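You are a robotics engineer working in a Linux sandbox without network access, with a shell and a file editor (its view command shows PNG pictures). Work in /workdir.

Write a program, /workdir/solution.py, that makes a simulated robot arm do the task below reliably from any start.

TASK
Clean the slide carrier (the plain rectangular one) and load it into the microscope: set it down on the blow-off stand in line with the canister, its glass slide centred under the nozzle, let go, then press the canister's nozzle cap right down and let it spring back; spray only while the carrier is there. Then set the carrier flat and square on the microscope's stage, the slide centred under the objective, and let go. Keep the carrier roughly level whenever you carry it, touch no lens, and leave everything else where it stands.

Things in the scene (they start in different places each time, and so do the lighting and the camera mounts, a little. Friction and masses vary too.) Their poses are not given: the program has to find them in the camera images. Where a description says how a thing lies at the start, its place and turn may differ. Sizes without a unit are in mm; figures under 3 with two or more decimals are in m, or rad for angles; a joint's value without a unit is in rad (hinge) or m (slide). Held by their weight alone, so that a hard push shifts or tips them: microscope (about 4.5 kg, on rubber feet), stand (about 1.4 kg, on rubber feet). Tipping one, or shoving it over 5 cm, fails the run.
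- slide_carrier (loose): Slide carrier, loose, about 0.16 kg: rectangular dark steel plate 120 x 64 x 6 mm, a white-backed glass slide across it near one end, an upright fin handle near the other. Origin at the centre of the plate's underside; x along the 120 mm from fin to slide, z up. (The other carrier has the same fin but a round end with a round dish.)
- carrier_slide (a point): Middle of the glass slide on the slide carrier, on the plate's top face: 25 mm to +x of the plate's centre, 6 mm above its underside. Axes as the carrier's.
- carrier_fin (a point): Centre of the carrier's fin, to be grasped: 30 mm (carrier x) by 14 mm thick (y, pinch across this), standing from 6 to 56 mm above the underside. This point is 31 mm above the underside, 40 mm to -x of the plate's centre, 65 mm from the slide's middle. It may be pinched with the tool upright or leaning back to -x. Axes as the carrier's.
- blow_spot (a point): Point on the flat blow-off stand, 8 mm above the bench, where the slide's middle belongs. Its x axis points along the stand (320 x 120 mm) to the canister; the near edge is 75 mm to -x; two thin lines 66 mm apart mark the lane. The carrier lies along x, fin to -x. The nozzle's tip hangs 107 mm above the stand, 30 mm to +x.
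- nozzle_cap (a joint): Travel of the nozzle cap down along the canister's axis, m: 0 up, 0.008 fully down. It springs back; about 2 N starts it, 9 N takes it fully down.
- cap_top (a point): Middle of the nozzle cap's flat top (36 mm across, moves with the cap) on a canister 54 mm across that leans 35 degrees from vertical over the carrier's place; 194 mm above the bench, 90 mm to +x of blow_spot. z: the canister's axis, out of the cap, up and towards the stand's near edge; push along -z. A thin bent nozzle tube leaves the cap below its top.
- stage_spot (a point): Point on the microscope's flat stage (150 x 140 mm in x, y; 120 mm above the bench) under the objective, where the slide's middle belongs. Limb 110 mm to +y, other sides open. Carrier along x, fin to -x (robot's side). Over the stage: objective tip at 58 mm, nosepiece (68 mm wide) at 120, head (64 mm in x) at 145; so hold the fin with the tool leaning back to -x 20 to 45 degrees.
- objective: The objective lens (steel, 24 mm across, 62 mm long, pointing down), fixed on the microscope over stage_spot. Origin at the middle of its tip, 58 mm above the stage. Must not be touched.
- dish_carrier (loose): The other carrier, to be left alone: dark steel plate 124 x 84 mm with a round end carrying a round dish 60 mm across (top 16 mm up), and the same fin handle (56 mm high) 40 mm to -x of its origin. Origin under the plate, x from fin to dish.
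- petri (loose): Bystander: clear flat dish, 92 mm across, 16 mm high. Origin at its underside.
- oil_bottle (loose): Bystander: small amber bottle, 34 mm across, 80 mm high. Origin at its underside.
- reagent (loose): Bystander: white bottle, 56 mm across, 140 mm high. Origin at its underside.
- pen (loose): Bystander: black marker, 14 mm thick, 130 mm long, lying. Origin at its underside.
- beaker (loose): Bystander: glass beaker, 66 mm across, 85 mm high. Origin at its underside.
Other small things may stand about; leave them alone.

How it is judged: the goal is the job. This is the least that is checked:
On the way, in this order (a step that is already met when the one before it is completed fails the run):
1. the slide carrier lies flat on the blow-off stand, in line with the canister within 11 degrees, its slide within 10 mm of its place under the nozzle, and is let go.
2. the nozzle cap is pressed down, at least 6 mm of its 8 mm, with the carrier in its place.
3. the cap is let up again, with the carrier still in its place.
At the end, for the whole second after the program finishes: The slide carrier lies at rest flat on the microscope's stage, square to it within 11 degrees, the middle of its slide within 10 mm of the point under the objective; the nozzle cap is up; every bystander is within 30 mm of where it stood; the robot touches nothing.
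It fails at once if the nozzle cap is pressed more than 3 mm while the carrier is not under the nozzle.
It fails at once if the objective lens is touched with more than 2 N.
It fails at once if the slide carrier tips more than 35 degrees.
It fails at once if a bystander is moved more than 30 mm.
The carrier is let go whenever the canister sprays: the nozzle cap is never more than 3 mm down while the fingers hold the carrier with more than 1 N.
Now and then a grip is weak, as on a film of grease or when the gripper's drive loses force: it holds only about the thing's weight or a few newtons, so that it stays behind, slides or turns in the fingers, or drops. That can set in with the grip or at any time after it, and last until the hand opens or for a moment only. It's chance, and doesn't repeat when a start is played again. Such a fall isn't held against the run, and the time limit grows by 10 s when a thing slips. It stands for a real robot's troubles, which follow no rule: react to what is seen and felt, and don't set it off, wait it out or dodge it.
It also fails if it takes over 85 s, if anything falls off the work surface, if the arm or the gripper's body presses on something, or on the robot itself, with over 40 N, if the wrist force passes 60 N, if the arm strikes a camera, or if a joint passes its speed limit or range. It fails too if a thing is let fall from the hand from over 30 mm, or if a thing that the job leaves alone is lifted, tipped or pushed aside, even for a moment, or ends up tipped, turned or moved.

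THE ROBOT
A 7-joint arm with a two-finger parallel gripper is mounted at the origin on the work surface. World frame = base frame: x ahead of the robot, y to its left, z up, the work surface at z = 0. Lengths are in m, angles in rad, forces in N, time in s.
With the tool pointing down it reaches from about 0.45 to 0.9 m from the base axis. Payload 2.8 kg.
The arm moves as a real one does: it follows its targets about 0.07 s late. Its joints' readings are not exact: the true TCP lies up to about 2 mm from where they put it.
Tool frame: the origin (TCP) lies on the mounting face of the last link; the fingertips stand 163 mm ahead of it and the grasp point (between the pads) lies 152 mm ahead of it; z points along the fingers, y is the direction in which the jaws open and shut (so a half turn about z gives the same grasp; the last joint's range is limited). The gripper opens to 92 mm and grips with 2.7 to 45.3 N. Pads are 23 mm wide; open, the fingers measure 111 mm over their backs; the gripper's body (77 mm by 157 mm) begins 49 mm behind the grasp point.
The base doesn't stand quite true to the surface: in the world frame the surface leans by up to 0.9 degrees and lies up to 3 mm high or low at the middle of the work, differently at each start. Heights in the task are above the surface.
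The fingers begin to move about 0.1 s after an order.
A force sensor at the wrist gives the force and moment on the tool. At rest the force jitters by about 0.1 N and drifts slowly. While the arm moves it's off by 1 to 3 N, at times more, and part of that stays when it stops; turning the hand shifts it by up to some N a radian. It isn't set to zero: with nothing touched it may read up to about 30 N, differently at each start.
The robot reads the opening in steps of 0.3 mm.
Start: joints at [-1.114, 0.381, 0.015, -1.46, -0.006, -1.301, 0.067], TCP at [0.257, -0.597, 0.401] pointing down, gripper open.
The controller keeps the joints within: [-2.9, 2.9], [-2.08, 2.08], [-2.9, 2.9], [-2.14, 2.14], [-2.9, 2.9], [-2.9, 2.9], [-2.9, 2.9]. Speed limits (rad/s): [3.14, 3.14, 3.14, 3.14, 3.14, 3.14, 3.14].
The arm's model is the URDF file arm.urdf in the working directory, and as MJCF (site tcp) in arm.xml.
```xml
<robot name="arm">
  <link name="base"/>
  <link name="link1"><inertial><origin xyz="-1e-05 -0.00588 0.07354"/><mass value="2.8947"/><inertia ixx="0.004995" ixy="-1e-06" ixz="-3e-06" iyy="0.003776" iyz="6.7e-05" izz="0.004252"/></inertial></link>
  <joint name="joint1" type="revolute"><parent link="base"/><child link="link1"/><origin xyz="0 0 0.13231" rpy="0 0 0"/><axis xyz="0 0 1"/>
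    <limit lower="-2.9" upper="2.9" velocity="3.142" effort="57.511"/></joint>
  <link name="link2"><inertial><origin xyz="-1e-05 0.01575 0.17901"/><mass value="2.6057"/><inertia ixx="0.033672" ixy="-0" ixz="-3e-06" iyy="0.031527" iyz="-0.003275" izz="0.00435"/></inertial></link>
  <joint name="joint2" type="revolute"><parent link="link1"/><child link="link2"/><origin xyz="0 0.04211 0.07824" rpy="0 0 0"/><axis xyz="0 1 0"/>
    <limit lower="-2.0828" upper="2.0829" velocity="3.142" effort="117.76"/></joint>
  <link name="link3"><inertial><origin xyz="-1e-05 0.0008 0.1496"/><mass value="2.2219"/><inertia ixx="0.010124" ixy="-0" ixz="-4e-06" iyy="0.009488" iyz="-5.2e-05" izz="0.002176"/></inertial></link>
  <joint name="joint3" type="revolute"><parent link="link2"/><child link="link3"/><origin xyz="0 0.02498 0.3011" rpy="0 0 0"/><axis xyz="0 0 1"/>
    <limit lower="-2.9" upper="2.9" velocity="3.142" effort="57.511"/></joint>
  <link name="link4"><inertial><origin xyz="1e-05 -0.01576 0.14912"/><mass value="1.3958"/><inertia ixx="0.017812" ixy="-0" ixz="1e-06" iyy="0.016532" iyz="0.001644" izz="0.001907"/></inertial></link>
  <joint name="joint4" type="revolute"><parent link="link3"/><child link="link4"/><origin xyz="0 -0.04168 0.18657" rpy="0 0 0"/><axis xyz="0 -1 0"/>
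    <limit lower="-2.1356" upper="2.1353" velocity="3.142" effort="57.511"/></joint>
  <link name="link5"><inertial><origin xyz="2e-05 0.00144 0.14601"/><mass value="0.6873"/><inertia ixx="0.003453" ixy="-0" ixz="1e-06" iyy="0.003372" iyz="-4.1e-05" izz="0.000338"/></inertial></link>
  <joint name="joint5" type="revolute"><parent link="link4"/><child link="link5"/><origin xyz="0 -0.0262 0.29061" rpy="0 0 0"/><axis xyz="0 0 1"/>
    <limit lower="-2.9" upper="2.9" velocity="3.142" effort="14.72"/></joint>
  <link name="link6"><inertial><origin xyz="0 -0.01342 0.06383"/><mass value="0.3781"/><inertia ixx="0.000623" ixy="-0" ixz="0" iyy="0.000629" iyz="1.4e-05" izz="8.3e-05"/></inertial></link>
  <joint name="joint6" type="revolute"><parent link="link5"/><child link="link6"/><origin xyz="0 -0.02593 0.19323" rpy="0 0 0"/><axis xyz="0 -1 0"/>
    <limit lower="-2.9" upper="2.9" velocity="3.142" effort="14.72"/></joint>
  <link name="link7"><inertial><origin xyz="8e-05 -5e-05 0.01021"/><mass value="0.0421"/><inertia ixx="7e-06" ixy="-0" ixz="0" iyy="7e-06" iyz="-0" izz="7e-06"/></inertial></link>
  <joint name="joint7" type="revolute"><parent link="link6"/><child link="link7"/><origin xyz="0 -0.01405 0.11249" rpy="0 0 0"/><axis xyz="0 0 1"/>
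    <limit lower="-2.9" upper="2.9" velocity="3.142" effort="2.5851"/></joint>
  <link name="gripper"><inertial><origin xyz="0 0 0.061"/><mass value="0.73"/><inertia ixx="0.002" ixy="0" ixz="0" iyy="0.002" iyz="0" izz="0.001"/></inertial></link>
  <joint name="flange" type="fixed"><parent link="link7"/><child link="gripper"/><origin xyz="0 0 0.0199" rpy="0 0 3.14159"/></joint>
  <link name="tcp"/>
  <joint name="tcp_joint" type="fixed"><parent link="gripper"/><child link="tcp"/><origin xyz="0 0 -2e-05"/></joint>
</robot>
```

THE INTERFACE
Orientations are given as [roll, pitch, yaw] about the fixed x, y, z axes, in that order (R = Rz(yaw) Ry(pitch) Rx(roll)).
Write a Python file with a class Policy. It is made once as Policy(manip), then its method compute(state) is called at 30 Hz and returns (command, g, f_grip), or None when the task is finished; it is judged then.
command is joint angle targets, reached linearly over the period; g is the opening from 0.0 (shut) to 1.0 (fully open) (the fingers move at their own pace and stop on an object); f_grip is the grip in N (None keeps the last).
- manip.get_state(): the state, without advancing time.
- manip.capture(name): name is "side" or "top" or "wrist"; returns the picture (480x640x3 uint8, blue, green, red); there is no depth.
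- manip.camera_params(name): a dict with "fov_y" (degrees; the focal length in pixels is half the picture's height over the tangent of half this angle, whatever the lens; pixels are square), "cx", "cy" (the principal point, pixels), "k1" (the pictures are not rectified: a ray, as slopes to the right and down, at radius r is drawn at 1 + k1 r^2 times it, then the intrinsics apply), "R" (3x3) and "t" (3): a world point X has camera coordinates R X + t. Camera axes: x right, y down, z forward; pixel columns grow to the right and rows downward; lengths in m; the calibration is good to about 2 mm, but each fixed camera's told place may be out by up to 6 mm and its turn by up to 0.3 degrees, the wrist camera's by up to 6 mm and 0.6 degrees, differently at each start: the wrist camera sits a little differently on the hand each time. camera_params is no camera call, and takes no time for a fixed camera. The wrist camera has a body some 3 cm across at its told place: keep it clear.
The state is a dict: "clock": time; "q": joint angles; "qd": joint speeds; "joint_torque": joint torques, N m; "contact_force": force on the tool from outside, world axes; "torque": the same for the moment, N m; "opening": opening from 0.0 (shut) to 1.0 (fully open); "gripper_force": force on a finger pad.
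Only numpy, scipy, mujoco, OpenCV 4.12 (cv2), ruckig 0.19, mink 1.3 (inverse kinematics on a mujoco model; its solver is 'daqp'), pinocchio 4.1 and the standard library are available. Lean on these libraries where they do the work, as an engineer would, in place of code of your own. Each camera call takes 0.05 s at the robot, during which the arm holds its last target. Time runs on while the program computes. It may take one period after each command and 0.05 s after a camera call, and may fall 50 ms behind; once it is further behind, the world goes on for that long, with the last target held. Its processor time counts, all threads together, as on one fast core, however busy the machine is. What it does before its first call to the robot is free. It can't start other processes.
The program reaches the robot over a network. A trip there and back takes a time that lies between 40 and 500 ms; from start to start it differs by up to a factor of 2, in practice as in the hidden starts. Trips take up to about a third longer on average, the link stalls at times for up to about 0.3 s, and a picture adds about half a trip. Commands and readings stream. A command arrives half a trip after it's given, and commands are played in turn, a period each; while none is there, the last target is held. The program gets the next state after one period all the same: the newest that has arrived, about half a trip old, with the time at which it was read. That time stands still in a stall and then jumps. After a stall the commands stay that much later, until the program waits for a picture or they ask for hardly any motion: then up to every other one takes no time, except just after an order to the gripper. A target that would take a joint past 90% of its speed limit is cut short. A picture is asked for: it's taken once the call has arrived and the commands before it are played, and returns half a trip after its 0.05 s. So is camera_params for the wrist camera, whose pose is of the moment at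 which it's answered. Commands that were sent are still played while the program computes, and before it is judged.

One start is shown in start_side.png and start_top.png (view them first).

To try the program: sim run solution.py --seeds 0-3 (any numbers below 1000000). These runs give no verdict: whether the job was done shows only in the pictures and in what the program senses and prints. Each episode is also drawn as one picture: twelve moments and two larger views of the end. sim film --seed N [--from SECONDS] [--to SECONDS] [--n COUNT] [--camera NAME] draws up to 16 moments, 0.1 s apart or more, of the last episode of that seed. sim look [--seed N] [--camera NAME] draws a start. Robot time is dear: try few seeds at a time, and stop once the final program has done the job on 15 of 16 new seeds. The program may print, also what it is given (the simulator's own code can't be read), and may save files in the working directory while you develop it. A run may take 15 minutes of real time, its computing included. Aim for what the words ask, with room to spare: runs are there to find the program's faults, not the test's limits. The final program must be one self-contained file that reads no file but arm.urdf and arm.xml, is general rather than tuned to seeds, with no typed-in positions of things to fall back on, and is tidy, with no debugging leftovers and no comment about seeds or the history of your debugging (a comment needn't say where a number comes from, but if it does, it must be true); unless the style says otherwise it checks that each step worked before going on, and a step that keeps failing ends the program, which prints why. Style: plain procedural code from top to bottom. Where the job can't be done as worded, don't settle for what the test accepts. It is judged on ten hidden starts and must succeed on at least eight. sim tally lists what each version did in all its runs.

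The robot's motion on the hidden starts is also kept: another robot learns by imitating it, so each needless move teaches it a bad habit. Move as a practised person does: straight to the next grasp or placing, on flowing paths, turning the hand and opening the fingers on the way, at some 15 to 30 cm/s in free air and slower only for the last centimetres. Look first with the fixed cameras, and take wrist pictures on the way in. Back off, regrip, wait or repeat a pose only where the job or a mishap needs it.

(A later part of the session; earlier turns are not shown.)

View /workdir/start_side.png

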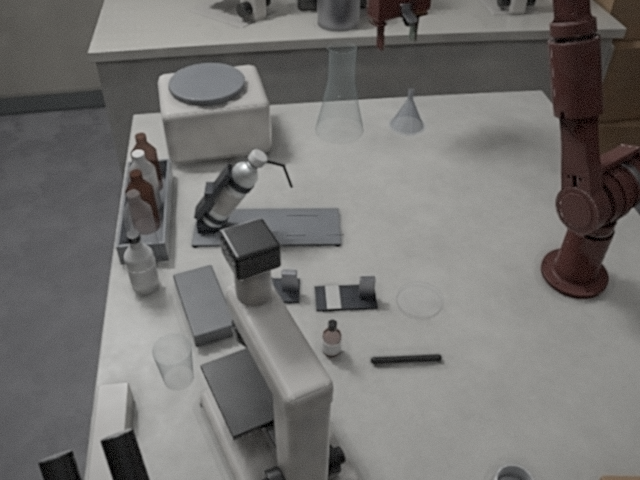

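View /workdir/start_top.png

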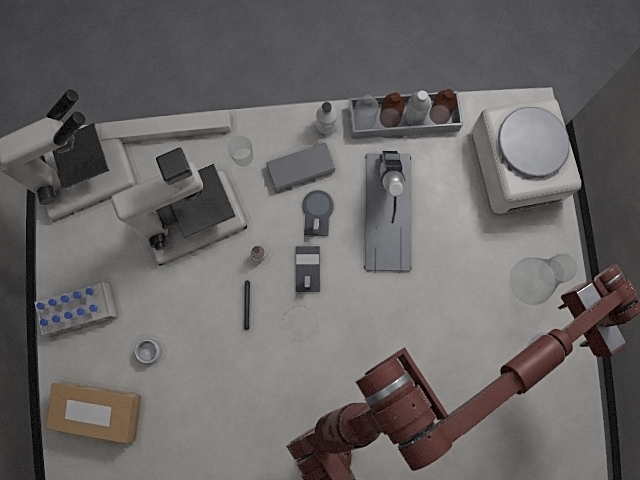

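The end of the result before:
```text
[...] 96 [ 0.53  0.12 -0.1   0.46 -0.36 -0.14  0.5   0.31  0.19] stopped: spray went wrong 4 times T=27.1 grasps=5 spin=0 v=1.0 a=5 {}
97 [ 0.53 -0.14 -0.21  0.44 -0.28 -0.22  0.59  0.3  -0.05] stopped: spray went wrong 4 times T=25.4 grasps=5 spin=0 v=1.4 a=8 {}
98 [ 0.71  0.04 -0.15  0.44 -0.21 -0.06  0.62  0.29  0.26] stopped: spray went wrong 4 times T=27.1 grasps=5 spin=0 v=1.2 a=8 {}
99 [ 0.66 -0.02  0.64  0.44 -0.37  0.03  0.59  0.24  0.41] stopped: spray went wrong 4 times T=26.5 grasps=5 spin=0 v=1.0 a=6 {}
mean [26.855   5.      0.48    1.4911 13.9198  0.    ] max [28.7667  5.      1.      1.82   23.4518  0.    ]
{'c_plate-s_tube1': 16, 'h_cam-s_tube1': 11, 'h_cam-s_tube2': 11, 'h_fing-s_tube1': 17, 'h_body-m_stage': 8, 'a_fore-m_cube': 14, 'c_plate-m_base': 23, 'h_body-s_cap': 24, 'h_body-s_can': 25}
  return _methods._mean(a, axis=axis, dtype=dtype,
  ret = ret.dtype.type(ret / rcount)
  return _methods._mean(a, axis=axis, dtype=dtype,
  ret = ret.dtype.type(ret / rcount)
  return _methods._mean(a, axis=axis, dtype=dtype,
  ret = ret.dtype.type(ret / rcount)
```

```bash
cd /workdir; cat > dev/ed.py <<'E'
class Ed:
    def __enter__(s): s.s=open('/workdir/solution.py').read();return s
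    def __exit__(s,*a):
        if a[0] is None: open('/workdir/solution.py','w').write(s.s)
    def rep(s,a,b):
        assert a in s.s,a
        s.s=s.s.replace(a,b)
    def cut(s,a,b,new):
        i=s.s.index(a);j=s.s.index(b,i);s.s=s.s[:i]+new+s.s[j:]
E
PYTHONPATH=dev python - <<'E'
from ed import Ed
with Ed() as e:
    e.cut("def put_under_nozzle","def regrip_place",'''def way_to_cap(fin, touching):
    """Waypoints from the fin up past the nozzle tube to a point on the cap's axis."""
    past_tube = hand_at(where("stand"), (0.0, 0, 0.210), max(np.radians(20), fin[LEAN]),
                        0.3 * fin[SPIN] + 0.7 * touching[SPIN], NEAR_SWING)
    return [shifted(fin, ahead=0.004, up=0.070), past_tube, backed_off(touching, 0.040)]


def spray(then):
    """From the fin to the cap, push it right down with the shut fingertips, let it spring back, and
    return to the fin in the pose 'then'. The force along the cap's axis tells how the cap moves."""
    touching = backed_off(hand_at(where("stand"), CAP, CAP_LEAN, then[SPIN] / 2, NEAR_SWING), TIPS_AHEAD - GRASP_AHEAD)
    axis, clear_of_fin = tool_frame(touching)[:3, 2], robot.pose[Z] + 0.040
    free, pushes = [force_along(-axis)], [(-0.005, 0.0)]

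    def push():
        offset = apply(forward(robot.state["q"]), [0, 0, GRASP_AHEAD]) - touching[:3]
        if offset @ axis < -0.004 or np.linalg.norm(offset) > 0.025:
            free.append(force_along(-axis))
            return 0.0
        pushes.append((offset @ axis, force_along(-axis) - np.median(free[-5:])))
        return pushes[-1][1]

    yield from move([*way_to_cap(robot.pose, touching), backed_off(touching, -CAP_TRAVEL - 0.008)],
                    radius=0.014, creep=CAP_TRAVEL + 0.012, until=lambda: push() > CAP_FORCE + 2,
                    opening=lambda pose: 0.0 if pose[Z] > clear_of_fin else OPEN)
    yield from wait(lambda: push() > CAP_FORCE + 7, 0.25)
    bottom, force = pushes[-1]
    travel = bottom - max(depth for depth, felt in pushes if felt < 1.5)
    print(f"cap pressed {1000 * travel:.1f} mm with {force:.1f} N")

    pushes.clear()
    yield from move([*way_to_cap(then, touching)[::-1], then], radius=0.014, until=lambda: push() > 40.0,
                    opening=lambda pose: OPEN if np.linalg.norm(pose[:3] - touching[:3]) > 0.02 else 0.0)
    if travel < CAP_TRAVEL - 0.0015 or force < CAP_FORCE:
        raise Mishap("the nozzle cap did not go right down")
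    if max((felt for depth, felt in pushes if 0.001 < bottom - depth < 0.005), default=CAP_FORCE) < 1.5:
        raise Mishap("the nozzle cap did not spring back")


def clean_slide():
    """Put the carrier under the nozzle and spray. Returns the hand's pose for loading the microscope."""
    if not in_place("stand"):
        yield from pick_up(upright_lean(), 0.0)
        yield from carry_to_stand(np.eye(4))
        check_placed("stand")
    loading = plan_loading()
    yield from spray(first_grasp(loading))
    return loading


''')
    e.cut("    yield from insist(put_under_nozzle)","    yield from move([within_reach(shifted(robot.pose, ahead=-0.012",'''    loading = yield from insist(clean_slide)
    yield from insist(load_microscope, loading)
''')
    e.rep("def put_under_objective","def load_microscope")
    e.cut("def lean_for_stand","def plan_loading",'''def upright_lean():
    """The lean for the way to the stand: nearly upright, so the gripper's body stays above the bystanders."""
    for lean in np.radians([5, 1, -3, -7]):
        if reachable(hand_at(where("stand"), PINCH_FROM_SPOT - [0.012, 0, 0], lean, 0.0, NEAR_SWING)):
            return lean
    raise Failure("the stand is too near the base for the arm")


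''')
    e.cut("def check_placed","def carry_to_stand",'''def in_place(spot):
    distance, turn = miss_from(spot)
    return distance < 0.006 and turn < np.radians(7)


def check_placed(spot):
    see_lying_carrier([spot])
    distance, turn = miss_from(spot)
    print(f"carrier on the {spot}: {1000 * distance:.1f} mm and {np.degrees(turn):.1f} degrees off")
    if not in_place(spot):
        raise Mishap(f"the carrier is not in its place on the {spot}")


''')
E
sed -i "s/true\['held'\]=np.linalg.inv(T)@true\['car'\];n+=1/true['held']=np.linalg.inv(T)@true['car'];true['held'][1,3]=0;n+=1/" dev/mc.py
cat > dev/mcall.sh <<'E'
cd /workdir
python dev/mc.py 0 2>&1|grep -v 'done.*{}' >/tmp/o0 & python dev/mc.py 120 ${1:-0} >/tmp/o1 2>&1 & python dev/mc.py 120 1${1:-0} >/tmp/o2 2>&1 & python dev/mc.py 80 2${1:-0} drop >/tmp/o3 2>&1; wait; for i in 0 1 2 3; do echo "--$i"; tail -n 12 /tmp/o$i|cut -c1-420; done
E
bash dev/mcall.sh
```

```text
--0
7 [ 0.52  0.08 -0.1   0.48 -0.16  0.    0.54  0.24  0.05] done T=19.4 grasps=3 spin=0 v=1.8 a=17 {'h_body-m_stage': (7, 3.9)}
mean [18.625   2.5     0.375   1.7094 15.779   1.    ] max [21.1333  3.      1.      1.9625 22.9217  1.    ]
{'c_plate-s_tube1': 17, 'h_cam-s_tube1': 15, 'h_cam-s_tube2': 15, 'h_body-m_head': 16, 'h_body-m_nose': 12, 'h_cam-m_head': 14, 'h_cam-m_cube': 16, 'h_fing-m_stage': 28, 'h_body-s_cap': 24, 'h_body-s_can': 28, 'h_fing-s_tube1': 17, 'h_body-m_stage': 7, 'c_plate-m_base': 22, 'h_fing-m_obj': 27}
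--1
57 [ 0.54  0.07 -0.03  0.4  -0.23 -0.28  0.55  0.31  0.12] done T=20.3 grasps=3 spin=0 v=1.9 a=18 {'h_cam-s_tube1': (9, 14.1), 'h_cam-s_tube2': (9, 14.1)}
66 [ 0.63 -0.01 -0.44  0.4  -0.24 -0.24  0.57  0.22  0.05] done T=20.1 grasps=3 spin=0 v=1.9 a=19 {'h_cam-s_tube1': (7, 14.1), 'h_cam-s_tube2': (7, 14.1)}
67 [ 0.67  0.08 -0.36  0.51 -0.18 -0.14  0.58  0.25  0.37] done T=19.7 grasps=3 spin=0 v=1.8 a=16 {'h_body-m_stage': (8, 4.4)}
71 [ 0.61 -0.05 -0.06  0.44 -0.16 -0.1   0.63  0.23  0.17] done T=19.6 grasps=3 spin=0 v=1.9 a=18 {'h_cam-s_tube1': (9, 13.8), 'h_cam-s_tube2': (9, 13.8)}
mean [18.61    2.4583  0.3917  1.6535 15.5185  1.    ] max [21.2667  3.      1.      1.9438 23.3938  1.    ]
{'c_plate-s_tube1': 17, 'h_cam-s_tube1': 7, 'h_cam-s_tube2': 7, 'h_fing-s_tube1': 17, 'h_body-m_head': 11, 'h_body-m_nose': 10, 'h_fing-m_stage': 28, 'h_cam-m_cube': 16, 'h_cam-m_head': 14, 'h_body-s_can': 10, 'h_body-s_cap': 17, 'h_body-m_stage': 8, 'h_fing-m_obj': 29, 'a_fore-m_cube': 29, 'h_body-s_tube1': 21, 'h_body-s_tube2': 21}
--2
15 [ 0.57 -0.14  0.34  0.52 -0.29  0.    0.45  0.22  0.44] stopped: the arm cannot reach the stage with the hand leaning back T=6.7 grasps=1 spin=0 v=1.2 a=4 {}
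25 [ 0.64  0.13 -0.11  0.52 -0.2  -0.37  0.53  0.34  0.12] done T=18.2 grasps=2 spin=3 v=1.8 a=23 {'h_body-m_head': (-27, 18.1)}
31 [ 0.54  0.01 -0.7   0.5  -0.36 -0.24  0.43  0.31 -0.05] stopped: the arm cannot reach the stage with the hand leaning back T=8.0 grasps=1 spin=0 v=1.3 a=4 {}
37 [ 0.68  0.05  0.57  0.52 -0.26 -0.28  0.44  0.34 -0.03] stopped: the arm cannot reach the stage with the hand leaning back T=7.9 grasps=1 spin=0 v=0.9 a=3 {}
52 [ 0.65  0.04  0.52  0.46 -0.16 -0.27  0.59  0.19  0.44] done T=19.5 grasps=3 spin=0 v=1.9 a=20 {'h_body-m_stage': (9, 4.7)}
62 [ 0.56  0.15 -0.36  0.49 -0.17 -0.12  0.62  0.33  0.16] done T=20.3 grasps=3 spin=0 v=1.9 a=20 {'h_body-m_stage': (6, 5.1)}
63 [ 0.66  0.16  0.12  0.5  -0.25 -0.28  0.48  0.24  0.04] done T=18.4 grasps=2 spin=3 v=1.8 a=23 {'a_fore-m_cube': (-5, 4.1)}
80 [ 0.49  0.13 -0.51  0.43 -0.3  -0.04  0.53  0.31  0.33] done T=18.7 grasps=2 spin=3 v=1.8 a=20 {'h_body-m_stage': (-2, 4.9)}
96 [ 0.63  0.07  0.19  0.48 -0.16 -0.16  0.44  0.21  0.42] stopped: the arm cannot reach the stage with the hand leaning back T=7.8 grasps=1 spin=0 v=1.1 a=4 {}
104 [ 0.64  0.14 -0.66  0.49 -0.32 -0.06  0.45  0.26  0.44] done T=19.0 grasps=2 spin=3 v=1.8 a=20 {'a_fore-m_cube': (1, 4.6)}
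mean [18.035   2.2917  0.525   1.6554 16.339   0.9667] max [20.9333  3.      1.      1.9168 24.4336  1.    ]
{'h_body-m_stage': -2, 'c_plate-s_tube1': 17, 'h_cam-s_tube1': 12, 'h_cam-s_tube2': 12, 'h_fing-s_tube1': 17, 'h_body-m_head': -27, 'h_body-m_nose': 12, 'h_fing-m_stage': 28, 'h_cam-m_cube': 16, 'h_cam-m_head': 14, 'c_plate-m_base': 17, 'h_fing-m_base': 19, 'h_body-s_can': 15, 'h_body-s_cap': 17, 'c_fin-m_base': 29, 'a_fore-m_cube': -5, 'a_fore-m_head': 18, 'h_body-s_tube2': 25, 'h_body-s_tube1': 26}
--3
1 [ 0.63  0.06  0.29  0.44 -0.17 -0.33  0.46  0.24  0.08] stopped: the hand cannot get at the carrier where it lies T=18.4 grasps=3 spin=3 v=1.9 a=22 {'c_plate-m_base': (-2, 17.8)}
6 [ 0.61  0.1   0.51  0.43 -0.2  -0.22  0.5   0.33  0.41] done T=23.3 grasps=4 spin=0 v=1.9 a=19 {'h_cam-s_tube1': (6, 9.0), 'h_cam-s_tube2': (6, 9.0)}
37 [ 0.7  -0.03  0.01  0.47 -0.37 -0.06  0.6   0.18 -0.01] stopped: the hand cannot get at the carrier where it lies T=16.0 grasps=2 spin=0 v=1.0 a=5 {}
67 [ 0.53 -0.04  0.4   0.52 -0.22 -0.35  0.44  0.22 -0.01] stopped: the arm cannot reach the stage with the hand leaning back T=6.8 grasps=1 spin=0 v=1.4 a=5 {}
mean [18.8654  2.8875  0.525   1.6617 15.5385  0.9625] max [31.      5.      1.      1.9552 23.5723  1.    ]
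{'c_plate-s_tube1': 16, 'h_cam-s_tube1': 6, 'h_cam-s_tube2': 6, 'h_body-m_nose': 10, 'h_cam-m_head': 14, 'h_cam-m_cube': 16, 'h_fing-m_stage': 28, 'h_fing-s_tube1': 17, 'h_body-s_tube1': 25, 'h_body-s_tube2': 25, 'h_body-m_head': 14, 'c_plate-m_base': -2, 'c_fin-m_base': 23, 'h_fing-m_obj': 27, 'a_fore-m_cube': 15, 'h_body-m_stage': 11, 'a_fore-m_head': 24, 'h_body-s_cap': 21, 'h_body-s_can': 19, 'h_fing-m_nose': 29}
```

```bash
cd /workdir; PYTHONPATH=dev python - <<'E'
from ed import Ed
with Ed() as e:
    e.cut("def within_reach","def around_base",'''def within_reach(pose, margin=0.02):
    """The pose, or if the arm cannot take it, the nearest one further from the base or with more swing."""
    if reachable(pose, margin):
        return pose
    wrist = backed_off(pose, WRIST_BEHIND)[:2]
    outwards, swing = np.r_[0.008 * wrist / np.linalg.norm(wrist), np.zeros(5)], np.r_[np.zeros(6), 0.04]
    tries = (pose + n * step for n in range(1, 20) for step in (outwards, swing))
    return next((tried for tried in tries if room_from(HEAD, tried) > 0.010 and reachable(tried, margin)), pose)


''')
    e.rep("[within_reach(pose) for pose in way] + [rest]","[within_reach(pose, 0.005) for pose in way] + [rest]")
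    e.rep("FAR_SWING, NEAR_SWING = 0.7, 1.85","FAR_SWING, NEAR_SWING = 0.35, 1.85")
    e.rep("for x in (-0.0385, 0.0, 0.0385) for y in np.linspace(-0.0785, 0.0785, 9)","for x in np.linspace(-0.0385, 0.0385, 9) for y in np.linspace(-0.0785, 0.0785, 17)")
    e.rep("((0, 2.9), (0, 3.25), (2, 3.25), (4, 3.25))","((0, 2.9), (0, 3.25), (3, 3.25), (6, 3.25), (-5, 3.25))")
    e.rep("turn < np.radians(7)","turn < np.radians(8)")
s=open('dev/mc.py').read()
s=s.replace("if v!=0 and v<best","if v<0 and a=='h_body' and b=='m_head': v=S.room_from(S.HEAD,S.robot.pose)\n                if v!=0 and v<best")
open('dev/mc.py','w').write(s)
E
bash dev/mcall.sh
```

```text
--0
7 [ 0.52  0.08 -0.1   0.48 -0.16  0.    0.54  0.24  0.05] done T=19.4 grasps=3 spin=0 v=1.8 a=17 {'h_body-m_stage': (7, 3.8)}
mean [18.6403  2.5     0.375   1.7243 15.8064  1.    ] max [21.1333  3.      1.      1.9625 22.9218  1.    ]
{'c_plate-s_tube1': 17, 'h_cam-s_tube1': 15, 'h_cam-s_tube2': 15, 'h_body-m_head': 16, 'h_body-m_nose': 12, 'h_cam-m_head': 14, 'h_cam-m_cube': 16, 'h_fing-m_stage': 28, 'h_body-s_cap': 24, 'h_body-s_can': 28, 'h_fing-s_tube1': 17, 'h_body-m_stage': 7, 'c_plate-m_base': 22, 'h_fing-m_obj': 27}
--1
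57 [ 0.54  0.07 -0.03  0.4  -0.23 -0.28  0.55  0.31  0.12] done T=20.4 grasps=3 spin=0 v=1.9 a=18 {'h_cam-s_tube1': (9, 14.1), 'h_cam-s_tube2': (9, 14.1)}
66 [ 0.63 -0.01 -0.44  0.4  -0.24 -0.24  0.57  0.22  0.05] done T=20.2 grasps=3 spin=0 v=1.9 a=19 {'h_cam-s_tube1': (7, 14.1), 'h_cam-s_tube2': (7, 14.1)}
67 [ 0.67  0.08 -0.36  0.51 -0.18 -0.14  0.58  0.25  0.37] done T=19.7 grasps=3 spin=0 v=1.8 a=16 {'h_body-m_stage': (8, 4.4)}
71 [ 0.61 -0.05 -0.06  0.44 -0.16 -0.1   0.63  0.23  0.17] done T=19.6 grasps=3 spin=0 v=1.9 a=18 {'h_cam-s_tube1': (9, 13.8), 'h_cam-s_tube2': (9, 13.8)}
mean [18.6244  2.4583  0.3917  1.6666 15.5256  1.    ] max [21.2667  3.      1.      1.9438 24.1148  1.    ]
{'c_plate-s_tube1': 16, 'h_cam-s_tube1': 7, 'h_cam-s_tube2': 7, 'h_fing-s_tube1': 17, 'h_body-m_head': 11, 'h_body-m_nose': 10, 'h_fing-m_stage': 28, 'h_cam-m_head': 14, 'h_cam-m_cube': 16, 'h_body-s_can': 10, 'h_body-s_cap': 17, 'h_body-m_stage': 8, 'h_fing-m_obj': 29, 'h_body-s_tube1': 22, 'h_body-s_tube2': 22}
--2
10 [ 0.55  0.05 -0.1   0.46 -0.28 -0.28  0.55  0.23  0.3 ] done T=17.6 grasps=2 spin=3 v=1.8 a=21 {'h_body-m_stage': (6, 4.1)}
31 [ 0.54  0.01 -0.7   0.5  -0.36 -0.24  0.43  0.31 -0.05] stopped: the arm cannot reach the stage with the hand leaning back T=8.0 grasps=1 spin=0 v=1.3 a=4 {}
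37 [ 0.68  0.05  0.57  0.52 -0.26 -0.28  0.44  0.34 -0.03] stopped: the arm cannot reach the stage with the hand leaning back T=7.9 grasps=1 spin=0 v=1.2 a=4 {}
52 [ 0.65  0.04  0.52  0.46 -0.16 -0.27  0.59  0.19  0.44] done T=19.5 grasps=3 spin=0 v=1.9 a=20 {'h_body-m_stage': (9, 4.7)}
63 [ 0.66  0.16  0.12  0.5  -0.25 -0.28  0.48  0.24  0.04] done T=18.4 grasps=2 spin=3 v=1.8 a=23 {'a_fore-m_cube': (3, 4.1)}
80 [ 0.49  0.13 -0.51  0.43 -0.3  -0.04  0.53  0.31  0.33] done T=18.7 grasps=2 spin=3 v=1.8 a=20 {'h_body-m_stage': (6, 4.1)}
96 [ 0.63  0.07  0.19  0.48 -0.16 -0.16  0.44  0.21  0.42] stopped: the arm cannot reach the stage with the hand leaning back T=7.8 grasps=1 spin=0 v=1.4 a=4 {}
mean [18.1306  2.3     0.5333  1.6734 16.4795  0.975 ] max [20.9667  3.      1.      1.9168 24.4304  1.    ]
{'h_body-m_stage': 6, 'c_plate-s_tube1': 17, 'h_cam-s_tube1': 12, 'h_cam-s_tube2': 12, 'h_fing-s_tube1': 17, 'h_body-m_head': 10, 'h_body-m_nose': 12, 'h_fing-m_stage': 28, 'h_cam-m_head': 14, 'h_cam-m_cube': 16, 'c_plate-m_base': 17, 'h_fing-m_base': 27, 'h_body-s_can': 15, 'h_body-s_cap': 17, 'c_fin-m_base': 29, 'a_fore-m_cube': 3, 'a_fore-m_head': 18, 'h_body-s_tube2': 25, 'h_body-s_tube1': 26}
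--3
1 [ 0.63  0.06  0.29  0.44 -0.17 -0.33  0.46  0.24  0.08] stopped: the hand cannot get at the carrier where it lies T=18.4 grasps=3 spin=3 v=1.9 a=22 {'c_plate-m_base': (-2, 17.8)}
6 [ 0.61  0.1   0.51  0.43 -0.2  -0.22  0.5   0.33  0.41] done T=23.4 grasps=4 spin=0 v=1.9 a=19 {'h_cam-s_tube1': (5, 9.1), 'h_cam-s_tube2': (5, 9.1)}
37 [ 0.7  -0.03  0.01  0.47 -0.37 -0.06  0.6   0.18 -0.01] stopped: the hand cannot get at the carrier where it lies T=16.0 grasps=2 spin=0 v=1.0 a=5 {}
67 [ 0.53 -0.04  0.4   0.52 -0.22 -0.35  0.44  0.22 -0.01] stopped: the arm cannot reach the stage with the hand leaning back T=6.8 grasps=1 spin=0 v=1.7 a=6 {}
mean [18.8858  2.875   0.525   1.6817 15.5476  0.9625] max [30.9667  5.      1.      1.9552 23.5759  1.    ]
{'c_plate-s_tube1': 16, 'h_cam-s_tube1': 5, 'h_cam-s_tube2': 5, 'h_body-m_nose': 10, 'h_cam-m_cube': 16, 'h_cam-m_head': 14, 'h_fing-m_stage': 28, 'h_fing-s_tube1': 17, 'h_body-s_tube1': 25, 'h_body-s_tube2': 25, 'h_body-m_head': 14, 'c_plate-m_base': -2, 'h_fing-m_obj': 27, 'a_fore-m_cube': 26, 'h_body-m_stage': 11, 'a_fore-m_head': 24, 'h_body-s_cap': 21, 'h_body-s_can': 19, 'h_fing-m_nose': 29}
```

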